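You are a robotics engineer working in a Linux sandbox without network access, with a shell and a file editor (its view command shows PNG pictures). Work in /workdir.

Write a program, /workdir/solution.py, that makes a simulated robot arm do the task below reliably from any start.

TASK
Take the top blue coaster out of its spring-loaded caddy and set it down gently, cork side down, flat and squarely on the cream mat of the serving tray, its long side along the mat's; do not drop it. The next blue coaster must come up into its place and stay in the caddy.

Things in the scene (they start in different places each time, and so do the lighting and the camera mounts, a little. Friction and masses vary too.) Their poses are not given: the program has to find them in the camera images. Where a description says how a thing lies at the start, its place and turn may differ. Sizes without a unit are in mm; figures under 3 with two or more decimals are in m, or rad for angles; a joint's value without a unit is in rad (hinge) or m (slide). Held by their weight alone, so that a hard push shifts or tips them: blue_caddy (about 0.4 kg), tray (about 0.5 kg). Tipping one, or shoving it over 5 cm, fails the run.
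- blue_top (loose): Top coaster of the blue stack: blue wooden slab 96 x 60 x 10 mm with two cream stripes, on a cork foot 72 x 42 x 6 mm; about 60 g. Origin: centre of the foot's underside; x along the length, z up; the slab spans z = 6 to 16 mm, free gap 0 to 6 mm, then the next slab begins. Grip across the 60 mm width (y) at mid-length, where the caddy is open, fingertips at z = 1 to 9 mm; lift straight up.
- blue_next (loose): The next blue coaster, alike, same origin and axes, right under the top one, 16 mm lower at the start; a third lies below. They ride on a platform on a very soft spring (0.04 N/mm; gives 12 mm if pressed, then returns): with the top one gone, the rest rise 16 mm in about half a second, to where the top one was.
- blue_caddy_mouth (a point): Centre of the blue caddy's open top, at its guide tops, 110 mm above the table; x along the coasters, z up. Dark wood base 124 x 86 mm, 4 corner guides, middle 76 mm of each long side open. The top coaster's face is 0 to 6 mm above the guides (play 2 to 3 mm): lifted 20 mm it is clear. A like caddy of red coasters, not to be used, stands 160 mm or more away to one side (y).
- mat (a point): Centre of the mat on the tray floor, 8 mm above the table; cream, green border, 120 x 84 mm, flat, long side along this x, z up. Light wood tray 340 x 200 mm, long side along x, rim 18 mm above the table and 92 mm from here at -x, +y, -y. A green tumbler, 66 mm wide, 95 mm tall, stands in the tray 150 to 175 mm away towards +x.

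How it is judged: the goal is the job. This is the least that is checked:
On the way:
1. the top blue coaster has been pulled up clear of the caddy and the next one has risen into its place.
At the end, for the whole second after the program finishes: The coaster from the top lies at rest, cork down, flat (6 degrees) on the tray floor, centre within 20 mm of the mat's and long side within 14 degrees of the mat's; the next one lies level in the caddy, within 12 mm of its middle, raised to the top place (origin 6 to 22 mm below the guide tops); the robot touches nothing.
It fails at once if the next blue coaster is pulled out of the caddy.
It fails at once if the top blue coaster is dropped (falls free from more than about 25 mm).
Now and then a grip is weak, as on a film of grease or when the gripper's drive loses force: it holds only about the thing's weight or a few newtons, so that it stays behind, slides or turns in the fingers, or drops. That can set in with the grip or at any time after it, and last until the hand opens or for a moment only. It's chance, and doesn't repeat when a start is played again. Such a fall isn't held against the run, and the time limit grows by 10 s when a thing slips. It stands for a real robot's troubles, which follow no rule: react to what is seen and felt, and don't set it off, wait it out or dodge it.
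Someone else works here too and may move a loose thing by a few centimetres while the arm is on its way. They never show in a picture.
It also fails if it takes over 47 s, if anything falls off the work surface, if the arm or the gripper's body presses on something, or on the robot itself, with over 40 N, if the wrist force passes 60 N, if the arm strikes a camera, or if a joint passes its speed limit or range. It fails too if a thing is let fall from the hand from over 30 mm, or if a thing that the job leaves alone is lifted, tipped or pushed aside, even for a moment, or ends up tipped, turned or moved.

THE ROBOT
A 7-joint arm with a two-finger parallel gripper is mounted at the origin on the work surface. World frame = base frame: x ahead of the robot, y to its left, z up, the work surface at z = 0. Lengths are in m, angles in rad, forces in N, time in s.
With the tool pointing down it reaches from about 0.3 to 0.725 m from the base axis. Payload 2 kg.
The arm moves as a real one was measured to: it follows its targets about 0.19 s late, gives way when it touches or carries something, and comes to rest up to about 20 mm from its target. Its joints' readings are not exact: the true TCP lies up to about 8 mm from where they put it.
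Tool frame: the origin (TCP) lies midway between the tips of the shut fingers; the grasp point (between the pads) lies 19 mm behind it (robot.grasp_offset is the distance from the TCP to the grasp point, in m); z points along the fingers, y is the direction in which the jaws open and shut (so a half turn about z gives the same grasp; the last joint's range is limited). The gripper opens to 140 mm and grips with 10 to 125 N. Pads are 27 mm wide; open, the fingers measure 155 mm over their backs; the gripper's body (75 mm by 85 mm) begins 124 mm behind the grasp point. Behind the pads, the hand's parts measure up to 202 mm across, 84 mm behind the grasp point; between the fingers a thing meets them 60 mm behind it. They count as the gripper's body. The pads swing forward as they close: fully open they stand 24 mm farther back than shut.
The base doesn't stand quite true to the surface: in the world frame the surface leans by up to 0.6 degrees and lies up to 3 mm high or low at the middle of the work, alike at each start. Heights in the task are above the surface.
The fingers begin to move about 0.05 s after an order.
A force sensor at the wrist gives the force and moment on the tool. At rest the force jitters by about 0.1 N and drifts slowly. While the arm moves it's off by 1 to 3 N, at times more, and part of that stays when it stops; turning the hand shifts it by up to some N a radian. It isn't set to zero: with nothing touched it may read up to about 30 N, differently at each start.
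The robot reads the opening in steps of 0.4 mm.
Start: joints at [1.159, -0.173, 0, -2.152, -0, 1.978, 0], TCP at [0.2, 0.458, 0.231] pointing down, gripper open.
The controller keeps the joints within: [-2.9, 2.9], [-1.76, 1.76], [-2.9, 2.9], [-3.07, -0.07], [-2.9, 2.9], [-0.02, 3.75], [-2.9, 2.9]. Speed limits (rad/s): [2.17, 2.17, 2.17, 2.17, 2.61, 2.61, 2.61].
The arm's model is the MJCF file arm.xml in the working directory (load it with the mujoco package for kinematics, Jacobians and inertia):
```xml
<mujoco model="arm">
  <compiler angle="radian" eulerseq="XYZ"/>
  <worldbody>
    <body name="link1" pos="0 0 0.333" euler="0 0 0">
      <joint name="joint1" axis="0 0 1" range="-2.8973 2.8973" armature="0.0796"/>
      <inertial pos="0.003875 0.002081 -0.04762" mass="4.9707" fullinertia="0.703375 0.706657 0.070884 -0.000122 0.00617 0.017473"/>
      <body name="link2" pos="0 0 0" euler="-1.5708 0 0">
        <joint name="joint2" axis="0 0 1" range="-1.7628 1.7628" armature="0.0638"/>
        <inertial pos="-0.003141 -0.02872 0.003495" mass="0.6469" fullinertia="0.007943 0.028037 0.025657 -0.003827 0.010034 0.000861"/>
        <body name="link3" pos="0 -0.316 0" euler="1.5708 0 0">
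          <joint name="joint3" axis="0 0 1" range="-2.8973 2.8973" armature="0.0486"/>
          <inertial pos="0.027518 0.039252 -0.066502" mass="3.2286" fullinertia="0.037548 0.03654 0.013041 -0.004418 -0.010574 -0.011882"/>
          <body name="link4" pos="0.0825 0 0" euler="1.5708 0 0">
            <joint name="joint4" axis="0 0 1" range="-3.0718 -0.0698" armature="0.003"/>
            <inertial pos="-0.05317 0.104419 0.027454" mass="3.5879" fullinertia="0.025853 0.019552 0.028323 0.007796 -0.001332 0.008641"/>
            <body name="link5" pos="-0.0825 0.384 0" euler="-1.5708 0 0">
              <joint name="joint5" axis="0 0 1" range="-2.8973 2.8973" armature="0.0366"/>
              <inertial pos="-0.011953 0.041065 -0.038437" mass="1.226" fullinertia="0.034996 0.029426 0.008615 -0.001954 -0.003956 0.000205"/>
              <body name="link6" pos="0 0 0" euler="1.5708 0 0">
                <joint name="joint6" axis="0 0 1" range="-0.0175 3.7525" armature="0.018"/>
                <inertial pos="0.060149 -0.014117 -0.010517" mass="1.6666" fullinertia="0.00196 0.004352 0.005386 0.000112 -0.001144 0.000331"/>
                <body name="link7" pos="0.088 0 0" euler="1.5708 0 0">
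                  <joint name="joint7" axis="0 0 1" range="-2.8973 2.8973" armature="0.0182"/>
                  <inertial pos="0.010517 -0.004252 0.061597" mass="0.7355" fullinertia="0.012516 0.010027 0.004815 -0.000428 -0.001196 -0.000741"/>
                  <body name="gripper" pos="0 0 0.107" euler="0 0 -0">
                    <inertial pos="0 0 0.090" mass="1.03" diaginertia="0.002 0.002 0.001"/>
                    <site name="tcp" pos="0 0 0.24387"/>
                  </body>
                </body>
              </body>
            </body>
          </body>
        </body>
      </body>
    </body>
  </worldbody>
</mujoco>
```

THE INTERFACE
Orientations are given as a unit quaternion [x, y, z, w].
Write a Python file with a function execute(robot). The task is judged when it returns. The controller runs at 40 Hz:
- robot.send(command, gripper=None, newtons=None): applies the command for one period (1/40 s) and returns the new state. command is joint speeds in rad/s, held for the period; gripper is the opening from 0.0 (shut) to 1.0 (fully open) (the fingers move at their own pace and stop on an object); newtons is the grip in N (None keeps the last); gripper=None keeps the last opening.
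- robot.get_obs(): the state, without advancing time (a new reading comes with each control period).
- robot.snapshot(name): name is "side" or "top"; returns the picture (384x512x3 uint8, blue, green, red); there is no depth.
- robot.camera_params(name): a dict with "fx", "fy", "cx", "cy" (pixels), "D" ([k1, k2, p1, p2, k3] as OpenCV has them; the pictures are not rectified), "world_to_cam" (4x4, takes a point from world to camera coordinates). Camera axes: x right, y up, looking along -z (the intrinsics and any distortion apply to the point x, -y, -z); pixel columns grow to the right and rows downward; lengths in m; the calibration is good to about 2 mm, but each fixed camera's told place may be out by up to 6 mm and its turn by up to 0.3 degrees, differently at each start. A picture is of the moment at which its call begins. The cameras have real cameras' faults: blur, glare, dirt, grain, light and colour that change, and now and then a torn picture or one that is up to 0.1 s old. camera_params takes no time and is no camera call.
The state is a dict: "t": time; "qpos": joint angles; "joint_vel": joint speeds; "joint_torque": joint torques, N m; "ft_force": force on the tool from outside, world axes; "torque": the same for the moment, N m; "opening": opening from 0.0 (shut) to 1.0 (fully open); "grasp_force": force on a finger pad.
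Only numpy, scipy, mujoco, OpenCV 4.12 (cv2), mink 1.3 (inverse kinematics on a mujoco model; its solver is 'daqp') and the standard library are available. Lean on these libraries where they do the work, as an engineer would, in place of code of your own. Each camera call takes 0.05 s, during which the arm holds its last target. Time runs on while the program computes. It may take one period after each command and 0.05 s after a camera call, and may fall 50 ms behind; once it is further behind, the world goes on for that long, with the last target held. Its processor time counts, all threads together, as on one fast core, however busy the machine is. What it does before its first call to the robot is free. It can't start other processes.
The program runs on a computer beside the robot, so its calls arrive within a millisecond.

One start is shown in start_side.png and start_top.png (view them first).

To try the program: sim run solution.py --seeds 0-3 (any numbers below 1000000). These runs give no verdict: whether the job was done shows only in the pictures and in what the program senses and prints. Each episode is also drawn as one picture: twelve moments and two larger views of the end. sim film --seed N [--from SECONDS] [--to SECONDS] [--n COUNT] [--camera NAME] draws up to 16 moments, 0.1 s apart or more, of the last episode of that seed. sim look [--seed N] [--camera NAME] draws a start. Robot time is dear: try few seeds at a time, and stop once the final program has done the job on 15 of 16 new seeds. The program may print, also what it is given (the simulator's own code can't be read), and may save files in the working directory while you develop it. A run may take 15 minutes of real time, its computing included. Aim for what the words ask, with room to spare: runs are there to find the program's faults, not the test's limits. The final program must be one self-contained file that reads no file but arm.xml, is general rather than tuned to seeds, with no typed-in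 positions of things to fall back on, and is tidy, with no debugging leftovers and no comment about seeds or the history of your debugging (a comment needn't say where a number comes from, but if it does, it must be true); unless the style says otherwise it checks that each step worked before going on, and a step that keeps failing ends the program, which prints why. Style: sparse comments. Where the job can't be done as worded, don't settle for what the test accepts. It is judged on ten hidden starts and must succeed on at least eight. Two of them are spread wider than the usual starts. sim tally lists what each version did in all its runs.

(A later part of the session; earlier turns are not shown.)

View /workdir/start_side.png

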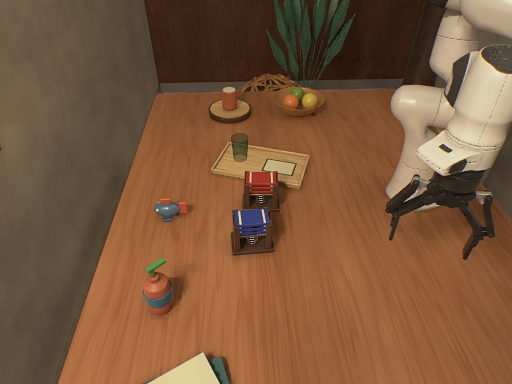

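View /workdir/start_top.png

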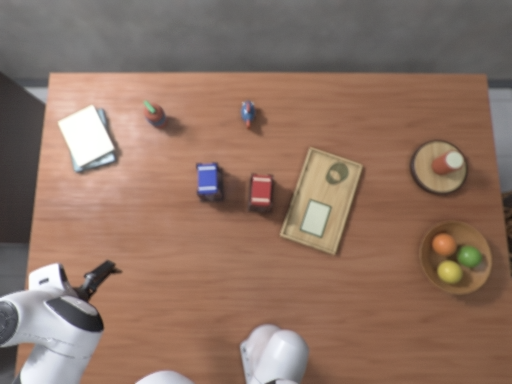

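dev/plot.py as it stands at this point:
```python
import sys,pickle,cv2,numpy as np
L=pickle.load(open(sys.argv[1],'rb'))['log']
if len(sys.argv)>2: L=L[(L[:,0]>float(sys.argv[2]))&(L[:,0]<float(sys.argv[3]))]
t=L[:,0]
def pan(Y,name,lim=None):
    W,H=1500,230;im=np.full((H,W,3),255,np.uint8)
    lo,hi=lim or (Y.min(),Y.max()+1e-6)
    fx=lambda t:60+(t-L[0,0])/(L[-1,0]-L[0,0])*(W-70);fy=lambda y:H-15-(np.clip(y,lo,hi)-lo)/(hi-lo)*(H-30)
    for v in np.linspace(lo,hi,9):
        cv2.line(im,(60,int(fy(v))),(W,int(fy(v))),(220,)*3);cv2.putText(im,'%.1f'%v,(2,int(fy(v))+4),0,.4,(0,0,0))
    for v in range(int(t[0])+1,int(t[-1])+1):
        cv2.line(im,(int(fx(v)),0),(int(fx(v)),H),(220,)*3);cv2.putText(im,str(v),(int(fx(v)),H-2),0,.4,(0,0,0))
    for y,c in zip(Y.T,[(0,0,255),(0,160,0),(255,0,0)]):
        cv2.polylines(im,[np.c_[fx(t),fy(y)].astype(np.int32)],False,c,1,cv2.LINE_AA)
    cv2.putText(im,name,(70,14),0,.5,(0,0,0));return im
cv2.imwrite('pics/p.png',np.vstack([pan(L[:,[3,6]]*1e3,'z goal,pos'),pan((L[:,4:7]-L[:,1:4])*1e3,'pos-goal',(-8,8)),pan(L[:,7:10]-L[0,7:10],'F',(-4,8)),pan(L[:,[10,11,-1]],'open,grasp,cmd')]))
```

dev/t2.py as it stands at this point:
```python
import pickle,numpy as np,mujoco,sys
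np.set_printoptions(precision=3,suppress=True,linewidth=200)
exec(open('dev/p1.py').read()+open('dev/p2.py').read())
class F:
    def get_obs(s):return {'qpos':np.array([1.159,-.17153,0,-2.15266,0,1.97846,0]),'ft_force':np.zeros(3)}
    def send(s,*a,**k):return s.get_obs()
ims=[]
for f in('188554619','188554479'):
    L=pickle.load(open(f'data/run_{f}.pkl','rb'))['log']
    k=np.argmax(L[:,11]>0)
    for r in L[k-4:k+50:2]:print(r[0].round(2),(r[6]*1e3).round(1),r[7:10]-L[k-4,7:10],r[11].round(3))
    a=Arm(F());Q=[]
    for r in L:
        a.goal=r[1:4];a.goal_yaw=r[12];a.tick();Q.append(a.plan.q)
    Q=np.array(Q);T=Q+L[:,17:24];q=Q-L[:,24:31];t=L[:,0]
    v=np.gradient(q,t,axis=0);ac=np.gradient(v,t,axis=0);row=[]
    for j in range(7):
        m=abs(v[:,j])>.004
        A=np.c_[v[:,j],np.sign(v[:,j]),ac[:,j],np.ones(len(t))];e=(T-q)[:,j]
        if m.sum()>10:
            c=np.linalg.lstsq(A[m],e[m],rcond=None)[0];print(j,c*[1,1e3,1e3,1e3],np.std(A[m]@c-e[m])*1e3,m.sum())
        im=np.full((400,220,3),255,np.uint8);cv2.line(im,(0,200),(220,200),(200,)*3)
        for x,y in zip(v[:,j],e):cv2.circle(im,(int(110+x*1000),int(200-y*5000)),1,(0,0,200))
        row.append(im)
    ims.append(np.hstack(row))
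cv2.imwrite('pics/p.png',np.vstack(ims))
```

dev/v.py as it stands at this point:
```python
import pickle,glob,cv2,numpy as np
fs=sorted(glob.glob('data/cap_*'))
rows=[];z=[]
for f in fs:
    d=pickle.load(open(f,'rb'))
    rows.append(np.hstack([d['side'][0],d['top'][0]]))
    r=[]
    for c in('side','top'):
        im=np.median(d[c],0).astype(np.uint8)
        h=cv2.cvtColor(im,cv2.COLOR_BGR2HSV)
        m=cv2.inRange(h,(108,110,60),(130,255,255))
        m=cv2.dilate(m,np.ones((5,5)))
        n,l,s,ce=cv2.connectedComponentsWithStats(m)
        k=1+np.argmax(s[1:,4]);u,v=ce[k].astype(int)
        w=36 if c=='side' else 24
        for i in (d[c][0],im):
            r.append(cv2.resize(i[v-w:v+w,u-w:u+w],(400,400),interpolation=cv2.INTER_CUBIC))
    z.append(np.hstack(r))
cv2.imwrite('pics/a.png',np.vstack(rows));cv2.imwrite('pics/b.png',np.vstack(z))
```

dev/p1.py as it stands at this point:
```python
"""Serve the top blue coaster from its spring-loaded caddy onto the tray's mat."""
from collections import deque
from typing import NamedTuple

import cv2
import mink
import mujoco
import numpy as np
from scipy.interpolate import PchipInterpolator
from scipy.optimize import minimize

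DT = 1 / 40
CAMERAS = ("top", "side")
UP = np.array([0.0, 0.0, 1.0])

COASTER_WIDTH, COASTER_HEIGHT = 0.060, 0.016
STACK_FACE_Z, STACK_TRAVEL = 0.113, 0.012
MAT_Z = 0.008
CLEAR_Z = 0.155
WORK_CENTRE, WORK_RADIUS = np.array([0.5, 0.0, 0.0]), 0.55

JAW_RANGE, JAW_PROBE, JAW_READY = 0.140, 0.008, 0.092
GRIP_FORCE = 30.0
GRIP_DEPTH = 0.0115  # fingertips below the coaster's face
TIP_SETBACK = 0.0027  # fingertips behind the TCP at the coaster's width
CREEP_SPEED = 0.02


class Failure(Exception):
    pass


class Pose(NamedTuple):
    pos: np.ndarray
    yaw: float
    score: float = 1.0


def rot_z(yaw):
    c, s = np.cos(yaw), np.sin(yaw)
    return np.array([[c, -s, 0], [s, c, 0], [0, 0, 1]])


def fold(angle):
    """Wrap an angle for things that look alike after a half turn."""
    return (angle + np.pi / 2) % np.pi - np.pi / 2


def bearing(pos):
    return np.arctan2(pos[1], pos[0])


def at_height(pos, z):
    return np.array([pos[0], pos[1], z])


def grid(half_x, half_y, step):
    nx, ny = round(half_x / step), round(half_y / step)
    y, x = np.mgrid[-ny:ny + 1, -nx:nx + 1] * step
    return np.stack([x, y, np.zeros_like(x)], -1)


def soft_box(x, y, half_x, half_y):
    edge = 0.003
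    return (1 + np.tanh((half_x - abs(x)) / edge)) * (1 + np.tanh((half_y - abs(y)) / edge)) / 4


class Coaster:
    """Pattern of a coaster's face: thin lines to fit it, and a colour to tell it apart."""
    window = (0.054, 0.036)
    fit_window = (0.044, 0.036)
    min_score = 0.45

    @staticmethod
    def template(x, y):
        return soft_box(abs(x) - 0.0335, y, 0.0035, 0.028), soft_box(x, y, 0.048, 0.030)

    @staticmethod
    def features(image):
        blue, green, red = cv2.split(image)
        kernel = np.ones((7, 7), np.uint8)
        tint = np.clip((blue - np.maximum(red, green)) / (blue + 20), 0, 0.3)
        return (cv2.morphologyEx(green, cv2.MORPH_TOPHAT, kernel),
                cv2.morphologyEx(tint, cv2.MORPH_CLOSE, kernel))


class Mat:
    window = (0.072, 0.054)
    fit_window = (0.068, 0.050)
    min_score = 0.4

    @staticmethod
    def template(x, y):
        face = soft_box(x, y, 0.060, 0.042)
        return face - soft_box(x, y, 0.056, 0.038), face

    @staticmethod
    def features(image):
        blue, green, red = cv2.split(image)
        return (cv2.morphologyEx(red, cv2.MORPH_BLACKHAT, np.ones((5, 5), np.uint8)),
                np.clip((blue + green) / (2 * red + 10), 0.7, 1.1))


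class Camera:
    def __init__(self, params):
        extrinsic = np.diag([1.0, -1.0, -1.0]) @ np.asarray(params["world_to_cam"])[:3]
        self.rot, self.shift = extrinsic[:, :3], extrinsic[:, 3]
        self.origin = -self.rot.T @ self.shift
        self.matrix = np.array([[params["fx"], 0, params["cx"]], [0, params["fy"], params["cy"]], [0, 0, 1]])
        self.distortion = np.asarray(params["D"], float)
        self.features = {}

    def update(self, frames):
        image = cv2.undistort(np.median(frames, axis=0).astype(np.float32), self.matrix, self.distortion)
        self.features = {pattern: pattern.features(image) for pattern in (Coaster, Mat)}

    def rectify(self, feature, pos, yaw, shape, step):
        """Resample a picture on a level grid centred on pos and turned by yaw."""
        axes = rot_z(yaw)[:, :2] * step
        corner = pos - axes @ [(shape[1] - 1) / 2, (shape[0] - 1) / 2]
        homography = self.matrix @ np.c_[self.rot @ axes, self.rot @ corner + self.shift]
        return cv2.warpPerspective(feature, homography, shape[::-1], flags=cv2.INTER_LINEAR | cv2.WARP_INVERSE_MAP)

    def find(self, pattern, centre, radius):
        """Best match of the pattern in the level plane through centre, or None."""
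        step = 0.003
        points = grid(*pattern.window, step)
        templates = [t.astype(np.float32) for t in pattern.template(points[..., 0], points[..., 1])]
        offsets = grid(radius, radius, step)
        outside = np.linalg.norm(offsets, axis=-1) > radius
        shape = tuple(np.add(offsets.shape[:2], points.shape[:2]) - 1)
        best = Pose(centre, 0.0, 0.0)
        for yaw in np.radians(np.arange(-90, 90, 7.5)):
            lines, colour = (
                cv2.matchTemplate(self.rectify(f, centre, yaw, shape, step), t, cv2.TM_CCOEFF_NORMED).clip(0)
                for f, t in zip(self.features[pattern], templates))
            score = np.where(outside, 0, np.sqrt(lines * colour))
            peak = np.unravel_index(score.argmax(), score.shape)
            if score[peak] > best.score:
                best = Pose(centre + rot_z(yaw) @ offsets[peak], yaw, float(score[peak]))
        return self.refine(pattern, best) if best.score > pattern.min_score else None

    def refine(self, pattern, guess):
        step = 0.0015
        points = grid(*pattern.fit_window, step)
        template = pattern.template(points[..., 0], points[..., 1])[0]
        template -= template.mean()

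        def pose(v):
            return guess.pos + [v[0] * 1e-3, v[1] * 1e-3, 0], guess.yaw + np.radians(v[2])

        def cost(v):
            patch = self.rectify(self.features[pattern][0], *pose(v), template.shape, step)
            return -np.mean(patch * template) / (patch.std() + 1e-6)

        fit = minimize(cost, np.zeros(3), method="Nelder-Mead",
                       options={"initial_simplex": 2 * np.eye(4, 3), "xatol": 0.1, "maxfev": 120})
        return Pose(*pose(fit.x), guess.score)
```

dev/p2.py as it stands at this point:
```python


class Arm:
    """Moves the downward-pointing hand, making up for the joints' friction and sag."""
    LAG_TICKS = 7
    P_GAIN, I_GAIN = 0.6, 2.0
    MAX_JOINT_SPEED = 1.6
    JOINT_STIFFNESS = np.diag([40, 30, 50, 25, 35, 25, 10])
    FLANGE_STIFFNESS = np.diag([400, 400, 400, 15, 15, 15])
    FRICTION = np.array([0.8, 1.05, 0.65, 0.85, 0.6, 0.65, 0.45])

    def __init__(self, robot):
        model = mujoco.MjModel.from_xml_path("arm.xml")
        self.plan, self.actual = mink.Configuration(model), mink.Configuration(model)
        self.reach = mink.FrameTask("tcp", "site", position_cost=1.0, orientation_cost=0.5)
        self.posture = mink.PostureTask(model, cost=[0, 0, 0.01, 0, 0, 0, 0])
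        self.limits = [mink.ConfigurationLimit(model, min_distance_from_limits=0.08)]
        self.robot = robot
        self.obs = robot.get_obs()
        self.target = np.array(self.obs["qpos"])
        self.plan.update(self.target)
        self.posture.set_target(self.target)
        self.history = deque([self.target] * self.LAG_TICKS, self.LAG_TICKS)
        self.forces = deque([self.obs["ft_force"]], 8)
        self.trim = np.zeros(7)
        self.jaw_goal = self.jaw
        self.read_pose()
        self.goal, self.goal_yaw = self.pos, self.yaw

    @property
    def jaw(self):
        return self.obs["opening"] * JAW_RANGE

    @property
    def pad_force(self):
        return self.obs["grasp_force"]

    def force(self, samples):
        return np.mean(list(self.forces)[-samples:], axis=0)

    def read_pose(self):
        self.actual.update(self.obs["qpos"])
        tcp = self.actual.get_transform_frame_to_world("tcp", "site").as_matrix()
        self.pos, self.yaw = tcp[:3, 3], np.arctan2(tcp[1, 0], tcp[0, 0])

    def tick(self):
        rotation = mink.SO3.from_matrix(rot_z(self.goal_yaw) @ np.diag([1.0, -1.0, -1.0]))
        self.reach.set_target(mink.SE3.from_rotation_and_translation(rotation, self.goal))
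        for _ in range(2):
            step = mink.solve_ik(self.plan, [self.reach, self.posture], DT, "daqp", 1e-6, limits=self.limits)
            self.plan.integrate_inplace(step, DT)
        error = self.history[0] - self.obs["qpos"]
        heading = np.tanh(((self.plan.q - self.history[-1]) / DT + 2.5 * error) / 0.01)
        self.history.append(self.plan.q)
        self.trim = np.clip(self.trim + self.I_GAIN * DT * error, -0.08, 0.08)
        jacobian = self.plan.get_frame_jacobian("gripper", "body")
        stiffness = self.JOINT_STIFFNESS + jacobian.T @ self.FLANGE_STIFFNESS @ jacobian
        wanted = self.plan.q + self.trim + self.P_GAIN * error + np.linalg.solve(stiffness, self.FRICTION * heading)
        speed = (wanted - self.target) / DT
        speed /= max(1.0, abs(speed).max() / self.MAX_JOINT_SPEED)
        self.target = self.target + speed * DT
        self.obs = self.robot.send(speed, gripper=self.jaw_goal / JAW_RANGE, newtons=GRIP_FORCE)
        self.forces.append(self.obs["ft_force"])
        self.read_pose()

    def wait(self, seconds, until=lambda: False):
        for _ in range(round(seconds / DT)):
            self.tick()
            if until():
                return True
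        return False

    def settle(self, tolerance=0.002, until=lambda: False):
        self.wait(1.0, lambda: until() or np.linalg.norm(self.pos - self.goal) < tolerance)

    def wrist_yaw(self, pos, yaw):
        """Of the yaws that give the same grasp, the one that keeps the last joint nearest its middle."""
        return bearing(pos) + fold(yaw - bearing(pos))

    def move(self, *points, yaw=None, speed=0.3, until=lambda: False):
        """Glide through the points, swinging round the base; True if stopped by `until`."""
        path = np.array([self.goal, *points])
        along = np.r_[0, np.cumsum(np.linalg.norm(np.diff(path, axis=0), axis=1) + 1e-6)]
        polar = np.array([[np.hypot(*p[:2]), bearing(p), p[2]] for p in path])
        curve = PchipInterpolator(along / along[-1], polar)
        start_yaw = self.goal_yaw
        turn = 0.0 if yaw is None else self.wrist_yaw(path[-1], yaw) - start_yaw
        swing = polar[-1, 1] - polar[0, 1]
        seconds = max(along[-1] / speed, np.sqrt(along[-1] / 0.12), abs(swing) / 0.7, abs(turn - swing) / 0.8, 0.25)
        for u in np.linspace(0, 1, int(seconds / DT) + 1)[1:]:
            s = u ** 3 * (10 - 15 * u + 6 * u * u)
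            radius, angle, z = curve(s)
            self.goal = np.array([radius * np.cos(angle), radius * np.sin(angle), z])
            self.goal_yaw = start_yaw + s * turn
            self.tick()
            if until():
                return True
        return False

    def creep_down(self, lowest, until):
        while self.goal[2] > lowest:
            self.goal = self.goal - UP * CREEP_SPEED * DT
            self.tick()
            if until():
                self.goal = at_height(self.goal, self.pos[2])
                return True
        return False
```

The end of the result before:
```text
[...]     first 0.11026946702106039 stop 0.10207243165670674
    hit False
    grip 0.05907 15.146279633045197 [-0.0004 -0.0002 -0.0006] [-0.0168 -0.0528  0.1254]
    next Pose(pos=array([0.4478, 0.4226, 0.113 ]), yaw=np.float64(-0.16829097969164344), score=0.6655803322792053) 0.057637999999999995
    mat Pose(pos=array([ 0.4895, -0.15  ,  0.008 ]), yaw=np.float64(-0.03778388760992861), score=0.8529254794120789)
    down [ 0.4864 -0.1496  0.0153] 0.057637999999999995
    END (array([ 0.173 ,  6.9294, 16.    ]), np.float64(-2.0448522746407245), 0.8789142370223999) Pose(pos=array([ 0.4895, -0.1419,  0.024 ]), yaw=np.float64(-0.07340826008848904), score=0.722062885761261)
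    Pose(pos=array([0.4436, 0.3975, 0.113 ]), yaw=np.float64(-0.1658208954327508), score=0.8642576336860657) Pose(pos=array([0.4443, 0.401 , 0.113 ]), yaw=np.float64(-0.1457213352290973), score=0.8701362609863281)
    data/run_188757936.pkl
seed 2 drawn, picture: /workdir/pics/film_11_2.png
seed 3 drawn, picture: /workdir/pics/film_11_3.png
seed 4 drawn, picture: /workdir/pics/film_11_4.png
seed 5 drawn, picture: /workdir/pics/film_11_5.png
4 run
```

```bash
cd /workdir; ls dev data; python dev/plot.py data/run_188757936.pkl 2 13; cat > dev/sn.py <<'E'
import sys,pickle,cv2,numpy as np
exec(open('dev/p1.py').read())
rows=[]
for a in sys.argv[1:]:
    f,x,y=a.split(',');d=pickle.load(open(f'data/run_{f}.pkl','rb'));c=Camera(d['side_p'])
    u=c.matrix@(c.rot@[float(x),float(y),.12]+c.shift);u,v=(u[:2]/u[2]).astype(int)
    S=[s for s in d['snaps'] if s[1]=='side'][1::3];r=[]
    for t,_,im in S[:5]:
        i=cv2.resize(im[v-45:v+45,u-40:u+40],(320,360),interpolation=cv2.INTER_CUBIC);cv2.putText(i,'%.1f'%t,(5,20),0,.6,(255,255,255));r.append(i)
    rows.append(np.hstack(r))
cv2.imwrite('pics/a.png',np.vstack(rows))
E
python dev/sn.py 188757936,.444,.4 188757314,.473,.186 188757080,.561,.243
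```

View /workdir/pics/p.png

View /workdir/pics/a.png

```text
data:
cap_1799188361041.pkl
cap_1799188361105.pkl
cap_1799188361153.pkl
cap_1799188361245.pkl
id.pkl
run_188554479.pkl
run_188554619.pkl
run_188757080.pkl
run_188757314.pkl
run_188757936.pkl
run_188758345.pkl

dev:
cap.py
e1.py
e2.py
id.py
log.py
p1.py
p2.py
p3.py
plot.py
run.py
t1.py
t2.py
tune.py
v.py
v2.py
```

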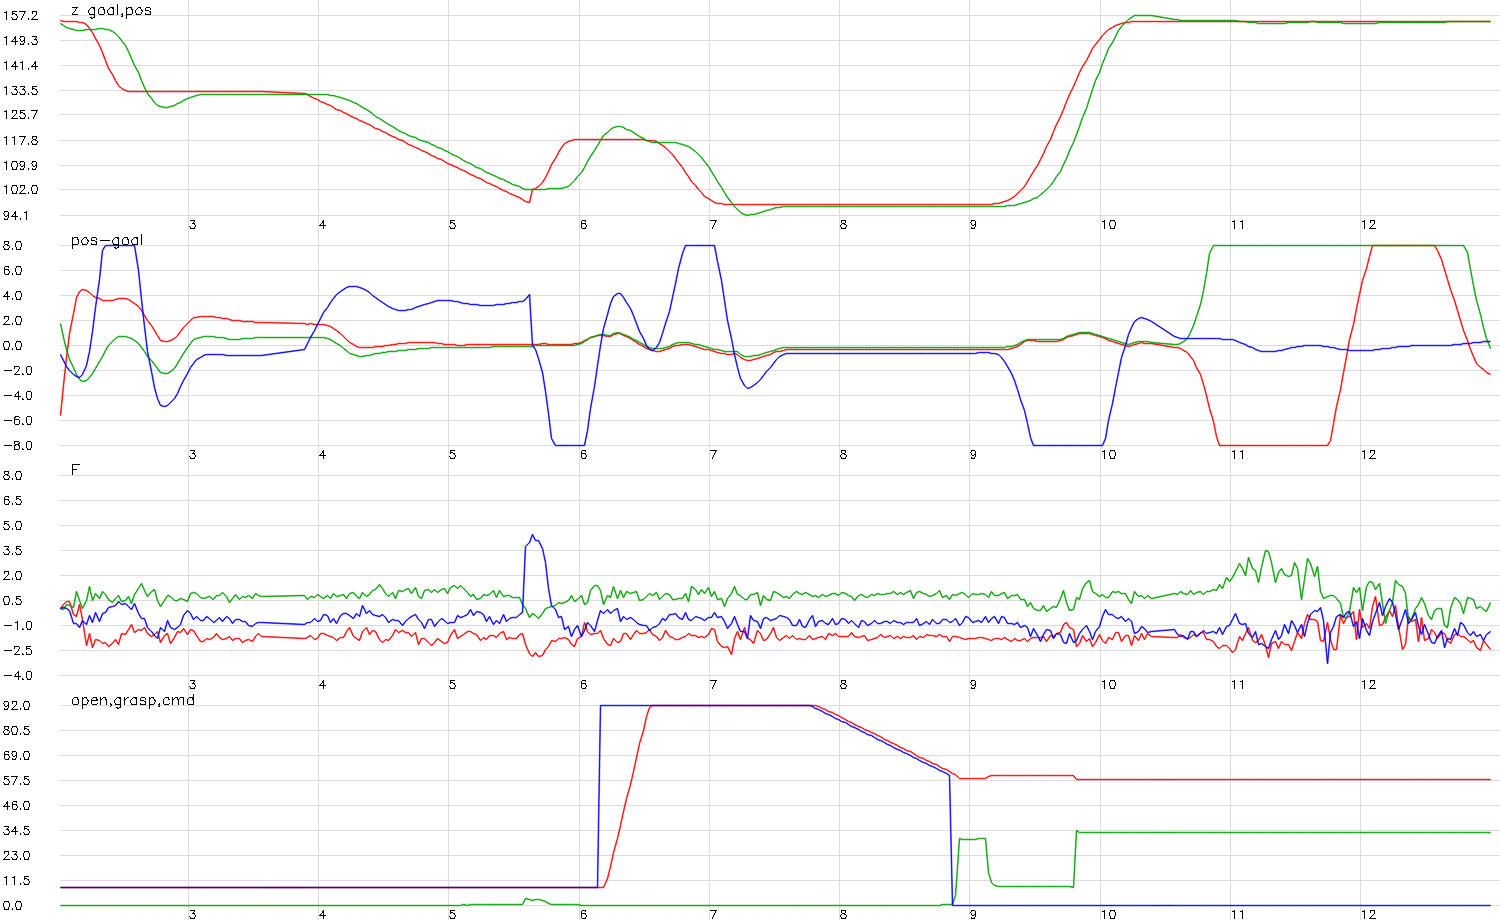

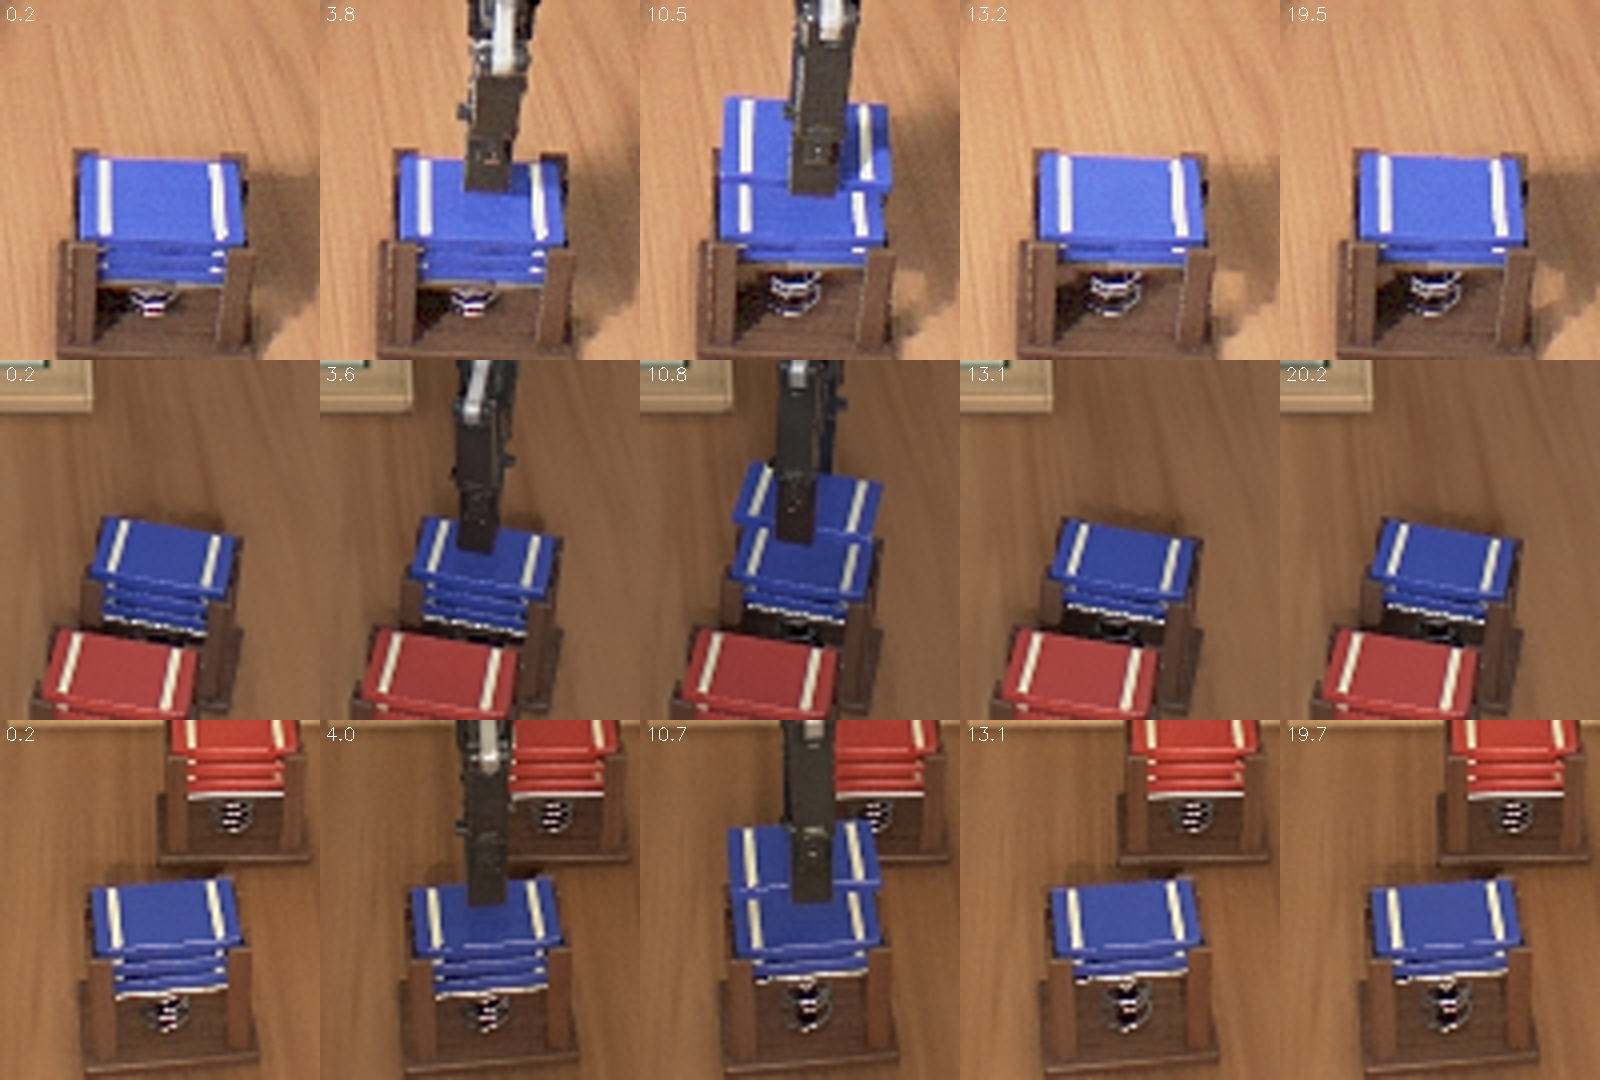

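```bash
cd /workdir; python - <<'E'
s=open('dev/p1.py').read()
s=s.replace("COASTER_WIDTH, COASTER_HEIGHT = 0.060, 0.016","COASTER_LENGTH, COASTER_WIDTH, COASTER_HEIGHT = 0.096, 0.060, 0.016")
s=s.replace("STACK_FACE_Z, STACK_TRAVEL = 0.113, 0.012","STACK_FACE_Z = 0.113")
s=s.replace("JAW_RANGE, JAW_PROBE, JAW_READY = 0.140, 0.008, 0.092\nGRIP_FORCE = 30.0","JAW_RANGE, JAW_PROBE, JAW_MARGIN = 0.140, 0.008, 0.032\nFIRM_GRIP, LIGHT_GRIP = 30.0, 10.0")
s=s.replace("TIP_SETBACK = 0.0027  # fingertips behind the TCP at the coaster's width\n","")
s=s.replace("CREEP_SPEED = 0.02\n","CREEP_SPEED = 0.02\nATTEMPTS = 4\nLAST_REDO_TIME = 26.0\n")
s=s.replace("0.55\n\nJAW","0.55\nMIN_REACH, MAX_REACH = 0.30, 0.725\n\nJAW")
s=s.replace('''class Failure(Exception):
    pass
''','''class Failure(Exception):
    """The job cannot go on."""


class Setback(Exception):
    """A step failed, but is worth another try."""
''')
s=s.replace("def grid(",'''def flat_distance(a, b):
    return np.linalg.norm((a - b)[..., :2], axis=-1)


def tip_setback(opening):
    """How far the fingertips stand behind the TCP, as they swing on 100 mm links."""
    return 0.1 - np.sqrt(0.1 ** 2 - (opening / 2 - 0.006) ** 2)


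def grid(''')
s=s.replace('''    min_score = 0.45''','''    min_score = 0.55''').replace("min_score = 0.4\n","min_score = 0.62\n")
s=s.replace('''    @staticmethod
    def features(image):
        blue, green, red = cv2.split(image)
        kernel = np.ones((7, 7), np.uint8)
        tint = np.clip((blue - np.maximum(red, green)) / (blue + 20), 0, 0.3)
''','''    @staticmethod
    def tint(blue, green, red):
        return (blue - np.maximum(red, green)) / (blue + 20)

    @classmethod
    def features(cls, image):
        blue, green, red = cv2.split(image)
        kernel = np.ones((7, 7), np.uint8)
        tint = np.clip(cls.tint(blue, green, red), 0, 0.3)
''')
s=s.replace("class Mat:\n",'''class RedCoaster(Coaster):
    @staticmethod
    def tint(blue, green, red):
        return (red - green + np.minimum(blue - green, 0)) / (red + 20)


class Mat:
''')
s=s.replace("(Coaster, Mat)}","(Coaster, RedCoaster, Mat)}")
s=s.replace("    def rectify",'''    def slide(self, point, z):
        """The point at height z on the same line of sight."""
        ray = point - self.origin
        return self.origin + ray * (z - self.origin[2]) / ray[2]

    def rectify''')
s=s.replace("centre, radius):","centre, radius, other_than=None):")
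s=s.replace('''            peak = np.un''','''            if other_than is not None:
                taken = (self.slide(other_than, centre[2]) - centre) @ rot_z(yaw)
                score[flat_distance(offsets, taken) < 0.04] = 0
            peak = np.un''')
open('dev/p1.py','w').write(s)
s=open('dev/p2.py').read()
s=s.replace("self.jaw_goal = self.jaw","self.jaw_goal, self.grip_force = self.jaw, FIRM_GRIP").replace("newtons=GRIP_FORCE","newtons=self.grip_force")
s=s.replace('''        self.wait(1.0, lambda: until() or np.linalg.norm(self.pos - self.goal) < tolerance)
''','''        self.wait(1.0, lambda: np.linalg.norm(self.pos - self.goal) < tolerance
                  and abs(self.obs["joint_vel"]).max() < 15 * tolerance)
''').replace("tolerance=0.002, until=lambda: False","tolerance")
s=s.replace("    def wrist_yaw(self, pos","    @staticmethod\n    def wrist_yaw(pos")
s=s.replace('''            if until():
                return True
        return False

    def creep''','''            if until():
                self.halt()
                return True
        return False

    def creep''').replace("self.goal = at_height(self.goal, self.pos[2])","self.halt()")
s+='''
    def halt(self):
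        self.goal = at_height(self.goal, max(self.goal[2], self.pos[2]))
'''
open('dev/p2.py','w').write(s)
E
cat > dev/p3.py <<'E'


class Scene:
    """Where things are, as the top camera has them; the side camera's readings are shifted to agree."""

    def __init__(self, robot):
        self.robot = robot
        self.top, self.side = (Camera(robot.camera_params(name)) for name in CAMERAS)
        self.side_bias = {}
        self.look()
        self.stack = self.discover(Coaster, "the blue coasters")
        self.mat = self.discover(Mat, "the mat")
        self.red_stack = self.top.find(RedCoaster, at_height(WORK_CENTRE, STACK_FACE_Z), WORK_RADIUS)
        self.blue_at_start = cv2.dilate(self.blue_mask(), np.ones((9, 9), np.uint8))

    def look(self):
        for name, camera in zip(CAMERAS, (self.top, self.side)):
            camera.update([self.robot.snapshot(name) for _ in range(3)])

    def discover(self, pattern, label):
        centre = at_height(WORK_CENTRE, MAT_Z if pattern is Mat else STACK_FACE_Z)
        for _ in range(3):
            top, side = (camera.find(pattern, centre, WORK_RADIUS) for camera in (self.top, self.side))
            pairs = [(top, top and self.side.find(pattern, top.pos, 0.035)),
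                     (side and self.top.find(pattern, side.pos, 0.035), side)]
            top, side = max(pairs, key=lambda pair: sum(view.score for view in pair if view))
            if top or side:
                self.side_bias[pattern] = top.pos - side.pos if top and side else self.side_bias.get(Coaster, 0 * UP)
                return top or side
            self.look()
        raise Failure(f"cannot see {label}")

    def track(self, pattern, last):
        top = self.top.find(pattern, last.pos, 0.08)
        side = self.side.find(pattern, last.pos, 0.08)
        if side and (not top or side.score > top.score + 0.1):
            return side._replace(pos=side.pos + self.side_bias[pattern])
        return top or last

    def with_height(self, top, other_than=None):
        """Triangulate a coaster seen from the top; None if the side camera cannot see it."""
        views = [self.side.find(Coaster, self.top.slide(top.pos, z) - self.side_bias[Coaster], 0.018, other_than)
                 for z in np.arange(1, 9) * COASTER_HEIGHT]
        if not any(views):
            return None
        side = max(filter(None, views), key=lambda view: view.score)
        z = min(np.arange(COASTER_HEIGHT, 0.15, 0.001), key=lambda z: flat_distance(
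            self.top.slide(top.pos, z), self.side.slide(side.pos, z) + self.side_bias[Coaster]))
        return self.top.refine(Coaster, top._replace(pos=self.top.slide(top.pos, z)))

    def loose_coaster(self):
        """The face of a blue coaster lying outside the caddy, or None."""
        for z in (MAT_Z + COASTER_HEIGHT, STACK_FACE_Z):
            top = self.top.find(Coaster, at_height(WORK_CENTRE, z), WORK_RADIUS, self.stack.pos)
            if top and self.top.rectify(self.new_blue(), top.pos, top.yaw, (12, 20), 0.004).mean() > 0.3:
                return self.with_height(top, self.stack.pos) or top
        return None

    def blue_mask(self):
        return (self.top.features[Coaster][1] > 0.15).astype(np.float32)

    def new_blue(self):
        return self.blue_mask() * (1 - self.blue_at_start)

    def stray_blue_area(self):
        """Area of the blue that has turned up away from the caddy."""
        step = 0.004
        centre = at_height(WORK_CENTRE, STACK_FACE_Z)
        away = flat_distance(centre + grid(WORK_RADIUS, WORK_RADIUS, step), self.stack.pos) > 0.07
        return self.top.rectify(self.new_blue(), centre, 0.0, away.shape, step)[away].sum() * step ** 2

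    def stack_has_risen(self):
        top = self.top.find(Coaster, self.stack.pos, 0.03)
        face = top and self.with_height(top)
        if face:
            return abs(face.pos[2] - STACK_FACE_Z) < COASTER_HEIGHT / 2
        return self.side.find(Coaster, self.stack.pos - self.side_bias[Coaster], 0.009) is not None

    def obstacles(self):
        """Points that cover the caddies and the tumbler, which stands at the greener end of the tray."""
        ends = [self.mat.pos + rot_z(self.mat.yaw) @ [x, 0, 0] for x in (-0.162, 0.162)]
        tumbler = max(ends, key=lambda end: self.top.rectify(self.top.features[Mat][1], end, 0.0, (9, 9), 0.005).mean())
        boxes = [(self.stack, 0.06, 0.04), (self.red_stack, 0.06, 0.04), (Pose(tumbler, self.mat.yaw), 0.04, 0.03)]
        return np.vstack([pose.pos + grid(half_x, half_y, 0.01).reshape(-1, 3) @ rot_z(pose.yaw).T
                          for pose, half_x, half_y in boxes if pose])


class Job:
    def __init__(self, robot):
        self.arm = Arm(robot)
        self.scene = Scene(robot)
        self.home = Pose(self.arm.pos, self.arm.yaw)
        self.hand_offset = -0.4 * self.scene.side_bias[Coaster]  # arm's reading minus top camera's

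    def run(self):
        coaster, reason = self.scene.stack, None
        for _ in range(ATTEMPTS):
            try:
                turn = self.pick(coaster)
                self.carry(turn)
                self.set_down()
                reason = "the coaster does not lie squarely on the mat"
            except Setback as setback:
                reason = str(setback)
                print(f"Setback: {reason}")
            self.withdraw()
            coaster = self.inspect()
            if coaster is None:
                return
        raise Failure(f"after {ATTEMPTS} attempts, {reason}")

    def pick(self, coaster):
        """Grip the coaster and lift it clear; returns the hand's turn relative to it."""
        turn, width = self.choose_grasp(coaster)
        coaster = self.hover(coaster, turn)
        self.straddle(self.feel_face(coaster), width)
        self.close_centred(width)
        self.hand_offset = at_height(self.arm.pos - coaster.pos, 0)
        self.arm.move(at_height(self.arm.goal, self.safe_height(coaster)),
                      speed=0.05 if coaster.pos[2] > 0.08 else 0.12, until=self.check_hold)
        self.arm.wait(0.1, self.check_hold)
        return turn

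    @staticmethod
    def safe_height(coaster):
        return CLEAR_Z + max(0.0, coaster.pos[2] - STACK_FACE_Z)

    def choose_grasp(self, coaster):
        """Across the width, unless something tall beside a fallen coaster leaves more room lengthwise."""
        def room(grasp):
            turn, width = grasp
            local = abs((self.scene.obstacles() - coaster.pos) @ rot_z(coaster.yaw + turn))
            return np.maximum(local[:, 0] - 0.022, local[:, 1] - 0.055 - width / 2).min()

        across, along = (0.0, COASTER_WIDTH), (np.pi / 2, COASTER_LENGTH)
        return across if coaster.pos[2] > 0.08 or room(across) > 0.015 else max(across, along, key=room)

    def hover(self, coaster, turn):
        """Bring the shut fingers just over the coaster, following it if it was moved meanwhile."""
        arm, scene = self.arm, self.scene
        in_caddy = coaster is scene.stack
        arm.jaw_goal, arm.grip_force = JAW_PROBE, FIRM_GRIP
        arm.move(at_height(coaster.pos + self.hand_offset, self.safe_height(coaster)), yaw=coaster.yaw + turn)
        arm.wait(0.1)
        for _ in range(3):
            if arm.move(coaster.pos + self.hand_offset + 0.02 * UP, yaw=coaster.yaw + turn, until=self.pressing(10)):
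                raise Setback("the way down to the coaster is blocked")
            arm.settle(0.004)
            scene.look()
            scene.mat = scene.track(Mat, scene.mat) if in_caddy else scene.mat
            seen = scene.track(Coaster, coaster)
            if flat_distance(seen.pos, coaster.pos) < (0.004 if in_caddy else 0.012):
                return coaster
            coaster = seen
            if in_caddy:
                scene.stack = seen
        raise Setback("the coaster keeps moving")

    def pressing(self, newtons):
        """A test for the hand being pushed up by that much more than it is now."""
        free = self.arm.force(5)[2]
        return lambda: self.arm.force(2)[2] - free > newtons

    def feel_face(self, coaster):
        """Press lightly until the coaster resists; returns the height at which it was first touched."""
        arm = self.arm
        resists, touches = self.pressing(2.5), []

        def pressed_home():
            if arm.pad_force > 0.02:
                touches.append(arm.pos[2])
            return resists() and (touches or blocked())

        blocked = self.pressing(7)
        if not arm.creep_down(coaster.pos[2] - 0.04, pressed_home) or not touches:
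            raise Setback("felt no coaster under the fingertips")
        return touches[0] + 0.0008

    def straddle(self, face_z, width):
        arm = self.arm
        arm.move(at_height(arm.goal, face_z + 0.005))
        arm.wait(0.6, lambda: arm.pos[2] > face_z + 0.002)
        arm.jaw_goal = width + JAW_MARGIN
        arm.wait(1.0, lambda: arm.jaw > arm.jaw_goal - 0.002)
        grip_z = face_z - GRIP_DEPTH - tip_setback(width)
        if arm.move(at_height(arm.goal, grip_z), speed=0.025, until=lambda: arm.pad_force > 0.05):
            if arm.pos[2] > grip_z + 0.003:
                self.shy_away()
                raise Setback("a finger landed on something beside the coaster")
        arm.settle(0.001)

    def shy_away(self):
        """Find from the wrist's moment which finger has landed, and aim further to its side next time."""
        arm = self.arm
        axis = rot_z(arm.goal_yaw)[:, 0]
        before = arm.tip_moment()
        arm.creep_down(arm.goal[2] - 0.02, self.pressing(2.5))
        arm.wait(0.1)
        self.hand_offset = self.hand_offset + 0.01 * np.sign((arm.tip_moment() - before) @ axis) * np.cross(UP, axis)

    def close_centred(self, width):
        """Close slowly, giving way to the finger that touches first, so the caddy is not shoved."""
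        arm = self.arm
        axis = rot_z(arm.goal_yaw)[:, 1]
        for _ in range(3):
            arm.wait(0.1)
            free = arm.force(5)
            while arm.jaw_goal > width and arm.pad_force < 0.5:
                arm.jaw_goal -= 0.03 * DT
                arm.tick()
            gap = arm.jaw - width
            if gap < 0.003:
                break
            arm.wait(0.05)
            push = (arm.force(3) - free) @ axis
            if abs(push) < 0.35:
                break
            arm.jaw_goal = arm.jaw + 0.002
            arm.move(arm.goal + axis * np.sign(push) * (gap / 2 + 0.001))
            arm.settle(0.001)
        arm.jaw_goal = 0.0
        arm.wait(0.3)
        if abs(arm.jaw - width) > 0.006:
            raise Setback("the fingers did not close on the coaster")

    def check_hold(self):
        if self.arm.jaw < COASTER_WIDTH - 0.008:
            raise Setback("the coaster slipped out of the fingers")

    def detour(self, goal):
        """A via point, if one is needed to keep the load from passing over the red caddy."""
        red, start = self.scene.red_stack, self.arm.goal
        if not red or (bearing(red.pos) - bearing(start)) * (bearing(red.pos) - bearing(goal)) >= 0:
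            return []
        share = (bearing(red.pos) - bearing(start)) / (bearing(goal) - bearing(start))
        direct = (1 - share) * np.hypot(*start[:2]) + share * np.hypot(*goal[:2])
        radius, berth = np.hypot(*red.pos[:2]), 0.13
        options = [r for r in (radius - berth, radius + berth) if MIN_REACH + 0.03 < r < MAX_REACH - 0.05]
        if abs(direct - radius) > berth or not options:
            return []
        return [at_height(red.pos * min(options, key=lambda r: abs(r - direct)) / radius, goal[2])]

    def carry(self, turn):
        arm, scene = self.arm, self.scene
        for _ in range(3):
            aim = scene.mat
            goal = at_height(aim.pos + self.hand_offset, CLEAR_Z)
            arm.move(*self.detour(goal), goal, yaw=aim.yaw + turn, speed=0.22, until=self.check_hold)
            scene.look()
            seen = scene.track(Mat, aim)
            if flat_distance(seen.pos, aim.pos) < 0.004 and abs(fold(seen.yaw - aim.yaw)) < 0.04:
                return
            scene.mat = seen
        raise Setback("the mat keeps moving")

    def set_down(self):
        arm = self.arm
        arm.wait(0.15, self.check_hold)
        firm = self.pressing(7)
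        if not arm.move(at_height(arm.goal, MAT_Z + 0.022), speed=0.11, until=lambda: self.check_hold() or firm()):
            arm.wait(0.25, self.check_hold)
            landed = self.pressing(2)
            if not arm.creep_down(MAT_Z - 0.025, lambda: self.check_hold() or landed()):
                raise Setback("felt no mat under the coaster")
        if arm.pos[2] > MAT_Z + 0.012:
            # Landing this high means it has tilted in the fingers: let it swivel flat.
            arm.grip_force = LIGHT_GRIP
            arm.wait(0.3)
            arm.creep_down(MAT_Z, lambda: self.check_hold() or firm())
        arm.wait(0.1)

    def withdraw(self):
        arm = self.arm
        arm.jaw_goal = min(max(arm.jaw_goal, arm.jaw + 0.022), JAW_RANGE)
        arm.wait(0.3)
        arm.move(at_height(arm.goal, max(arm.goal[2], CLEAR_Z + 0.015)))
        arm.move(self.home.pos, yaw=self.home.yaw)

    def inspect(self):
        """The coaster to pick next, or None once the job is done."""
        scene = self.scene
        for _ in range(3):
            scene.look()
            scene.stack, scene.mat = scene.track(Coaster, scene.stack), scene.track(Mat, scene.mat)
            coaster = scene.loose_coaster()
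            if coaster is None:
                if not self.left_caddy and scene.stray_blue_area() < 0.0015:
                    return scene.stack
                problem = "the coaster fell and is not to be seen lying face up"
            elif not self.on_mat(coaster):
                if MIN_REACH - 0.03 < np.hypot(*coaster.pos[:2]) < MAX_REACH + 0.03:
                    return coaster
                problem = "the coaster fell out of reach"
            elif scene.stack_has_risen():
                return None
            else:
                problem = "the next coaster has not come up"
        raise Failure(problem)

    def on_mat(self, coaster):
        """Strict while there is time to set it down again; after that, about as much as the mat's margin."""
        mat = self.scene.mat
        distance, degrees = (0.010, 6) if self.arm.obs["t"] < LAST_REDO_TIME else (0.015, 10)
        face = self.scene.top.slide(coaster.pos, MAT_Z + COASTER_HEIGHT)
        return flat_distance(face, mat.pos) < distance and abs(fold(coaster.yaw - mat.yaw)) < np.radians(degrees)


def execute(robot):
    cv2.setNumThreads(1)
    try:
        Job(robot).run()
        print("Done: the coaster lies on the mat and the next one has come up.")
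    except Failure as failure:
        print(f"Stopped: {failure}.")
E
python - <<'E'
s=open('/workdir/dev/p3.py').read()
s=s.replace("top camera's\n\n    def run","top camera's\n        self.left_caddy = False\n\n    def run")
s=s.replace('''            raise Setback("the coaster slipped out of the fingers")
''','''            raise Setback("the coaster slipped out of the fingers")
        if self.arm.pad_force > 0 and flat_distance(self.arm.pos, self.scene.stack.pos) > 0.06:
            self.left_caddy = True
''')
# never open the hand in mid-air
s=s.replace('raise Setback("the mat keeps moving")','raise Failure("the mat keeps moving")').replace('raise Setback("felt no mat','raise Failure("felt no mat')
s=s.replace('''        resists, touches = self.pressing(2.5), []
''','''        resists, blocked, touches = self.pressing(2.5), self.pressing(7), []
''').replace("        blocked = self.pressing(7)\n","")
open('/workdir/dev/p3.py','w').write(s)
s=open('/workdir/dev/p2.py').read()
s=s.replace("    def read_pose",'''    def tip_moment(self):
        """The wrist's moment, taken about the TCP."""
        return self.obs["torque"] + np.cross(0.244 * UP, self.obs["ft_force"])

    def read_pose''')
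open('/workdir/dev/p2.py','w').write(s)
E
cat >> dev/log.py <<'E'
def _wrap(cls,n,show):
    f=getattr(cls,n)
    def g(s,*a,**k):
        r=f(s,*a,**k);print('%.1f'%(_LOG[-1][0] if _LOG else 0),n,show(s,r,*a));return r
    setattr(cls,n,g)
_p=lambda p:p and '(%.0f %.0f %.0f | %.0f | %.2f)'%(*(p.pos*1e3),np.degrees(p.yaw),p.score)
_wrap(Scene,'__init__',lambda s,r,*a:' '.join(str(_p(x)) for x in(s.stack,s.mat,s.red_stack))+str(s.side_bias[Coaster][:2]*1e3))
_wrap(Job,'pick',lambda s,r,c:(_p(c),r,(s.hand_offset*1e3).round(1)))
_wrap(Job,'set_down',lambda s,r:'z %.1f minpad %.1f'%(s.arm.pos[2]*1e3,min([l[11] for l in _LOG if l[-1]==0][14:])))
_wrap(Job,'on_mat',lambda s,r,c:(bool(r),_p(c),_p(s.scene.mat),_p(s.scene.stack)))
E
cat > dev/b.sh <<'E'
cd /workdir; cat dev/p1.py dev/p2.py dev/p3.py > solution.py; cat solution.py dev/log.py > dev/run.py
E
python - <<'E'
import pickle,numpy as np
np.set_printoptions(precision=3,suppress=True)
for f in('188757080','188757314','188757936','188758345'):
    L=pickle.load(open(f'/workdir/data/run_{f}.pkl','rb'))['log']
    k=np.argmax(L[:,11]>1.2);F=L[:,7:10];M=L[:,14:17];s=slice(k-30,k-5)
    T=M+np.cross([0,0,.244],F)
    print(F[k+1:k+4].mean(0)-F[s].mean(0),M[k+1:k+4].mean(0)-M[s].mean(0),T[k+1:k+4].mean(0)-T[s].mean(0),M[s].std(0),T[s].std(0))
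E
sh dev/b.sh; sim run dev/run.py --seeds 6-11
```

```text
[-1.169 -0.623  4.997] [-0.307  0.391 -0.002] [-0.155  0.106 -0.002] [0.02  0.006 0.003] [0.045 0.052 0.003]
[-1.753 -0.569  5.529] [-0.305  0.539 -0.008] [-0.166  0.111 -0.008] [0.037 0.007 0.003] [0.059 0.053 0.003]
[-1.017 -1.408  4.768] [-0.42   0.367 -0.003] [-0.076  0.119 -0.003] [0.019 0.009 0.004] [0.049 0.064 0.004]
[-1.209 -0.379  4.342] [-0.108  0.412  0.   ] [-0.015  0.117  0.   ] [0.027 0.006 0.002] [0.049 0.065 0.002]
seed 6: ran (21.65 s, 1.57 s of it while the program computed)
  peaks (forces smoothed over 0.04 s; joint_speed as a share of its limit): {'wrist_N': 6.25, 'joint_speed': 0.61}
  printed:
    0.0 __init__ (439 7 113 | -5 | 0.93) (377 -308 8 | -19 | 0.91) (569 310 113 | 6 | 0.79)[-1.3828 -5.976 ]
    11.0 pick ('(439 7 113 | -5 | 0.93)', 0.0, array([0.2, 2.3, 0. ]))
    15.4 set_down z 15.3 minpad 30.0
    19.5 on_mat (True, '(380 -309 22 | -20 | 0.88)', '(377 -308 8 | -19 | 0.92)', '(439 7 113 | -5 | 0.94)')
    Done: the coaster lies on the mat and the next one has come up.
    data/run_214239087.pkl
seed 7: ran (21.85 s, 1.55 s of it while the program computed)
  peaks (forces smoothed over 0.04 s; joint_speed as a share of its limit): {'wrist_N': 5.79, 'joint_speed': 0.54}
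  printed:
    0.0 __init__ (451 237 113 | -11 | 0.89) (474 -123 8 | -10 | 0.92) (510 109 113 | 8 | 0.76)[-5.3156 -8.6521]
    11.3 pick ('(451 237 113 | -11 | 0.89)', 0.0, array([1.9, 3.5, 0. ]))
    15.9 set_down z 14.0 minpad 30.0
    19.7 on_mat (True, '(478 -119 27 | -11 | 0.90)', '(474 -123 8 | -10 | 0.92)', '(452 238 113 | -11 | 0.91)')
    Done: the coaster lies on the mat and the next one has come up.
    data/run_214239955.pkl
seed 8: ran (21.65 s, 1.55 s of it while the program computed)
  peaks (forces smoothed over 0.04 s; joint_speed as a share of its limit): {'wrist_N': 5.94, 'joint_speed': 0.53}
  printed:
    0.0 __init__ (439 129 113 | 11 | 0.90) (532 -253 8 | -13 | 0.92) (558 290 113 | -20 | 0.77)[4.2583 5.1694]
    10.8 pick ('(439 129 113 | 11 | 0.90)', 0.0, array([-2.2, -2.1,  0. ]))
    15.4 set_down z 15.0 minpad 30.0
    19.5 on_mat (True, '(533 -258 23 | -13 | 0.91)', '(532 -253 8 | -13 | 0.93)', '(439 130 113 | 11 | 0.91)')
    Done: the coaster lies on the mat and the next one has come up.
    data/run_214239339.pkl
seed 9: ran (24.19 s, 1.54 s of it while the program computed)
  peaks (forces smoothed over 0.04 s; joint_speed as a share of its limit): {'wrist_N': 5.03, 'joint_speed': 0.51}
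  printed:
    0.0 __init__ (625 259 113 | 10 | 0.78) (578 -195 8 | -20 | 0.85) (536 38 113 | 28 | 0.67)[  4.2885 -15.382 ]
    13.0 pick ('(625 259 113 | 10 | 0.78)', 0.0, array([ 0.4, -1.1,  0. ]))
    18.1 set_down z 13.3 minpad 30.0
    22.0 on_mat (True, '(580 -188 21 | -20 | 0.86)', '(578 -195 8 | -20 | 0.84)', '(625 260 113 | 10 | 0.79)')
    Done: the coaster lies on the mat and the next one has come up.
    data/run_214241955.pkl
seed 10: ran (23.66 s, 1.53 s of it while the program computed)
  peaks (forces smoothed over 0.04 s; joint_speed as a share of its limit): {'wrist_N': 4.95, 'joint_speed': 0.51}
  printed:
    0.0 __init__ (658 131 113 | -14 | 0.88) (602 -181 8 | 2 | 0.90) (504 307 113 | 2 | 0.77)[  0.4844 -11.7012]
    13.2 pick ('(658 131 113 | -14 | 0.88)', 0.0, array([-0.1,  0.5,  0. ]))
    17.6 set_down z 15.5 minpad 30.0
    21.5 on_mat (True, '(604 -178 21 | 2 | 0.91)', '(603 -181 8 | 2 | 0.92)', '(657 131 113 | -15 | 0.89)')
    Done: the coaster lies on the mat and the next one has come up.
    data/run_214272923.pkl
seed 11: ran (22.36 s, 1.46 s of it while the program computed)
  peaks (forces smoothed over 0.04 s; joint_speed as a share of its limit): {'wrist_N': 5.76, 'joint_speed': 0.58}
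  printed:
    0.0 __init__ (490 30 113 | -19 | 0.85) (412 -330 8 | 7 | 0.74) (981 198 113 | 75 | 0.94)[-13.9666  -2.8448]
    11.6 pick ('(490 30 113 | -19 | 0.85)', 0.0, array([5.4, 0.8, 0. ]))
    16.1 set_down z 16.0 minpad 30.0
    20.2 on_mat (True, '(417 -325 29 | 7 | 0.86)', '(412 -330 8 | 7 | 0.89)', '(491 30 113 | -19 | 0.85)')
    Done: the coaster lies on the mat and the next one has come up.
    data/run_214272079.pkl
seed 6 drawn, picture: /workdir/pics/film_17_6.png
seed 7 drawn, picture: /workdir/pics/film_17_7.png
seed 8 drawn, picture: /workdir/pics/film_17_8.png
seed 9 drawn, picture: /workdir/pics/film_17_9.png
seed 10 drawn, picture: /workdir/pics/film_17_10.png
seed 11 drawn, picture: /workdir/pics/film_17_11.png
6 run
```

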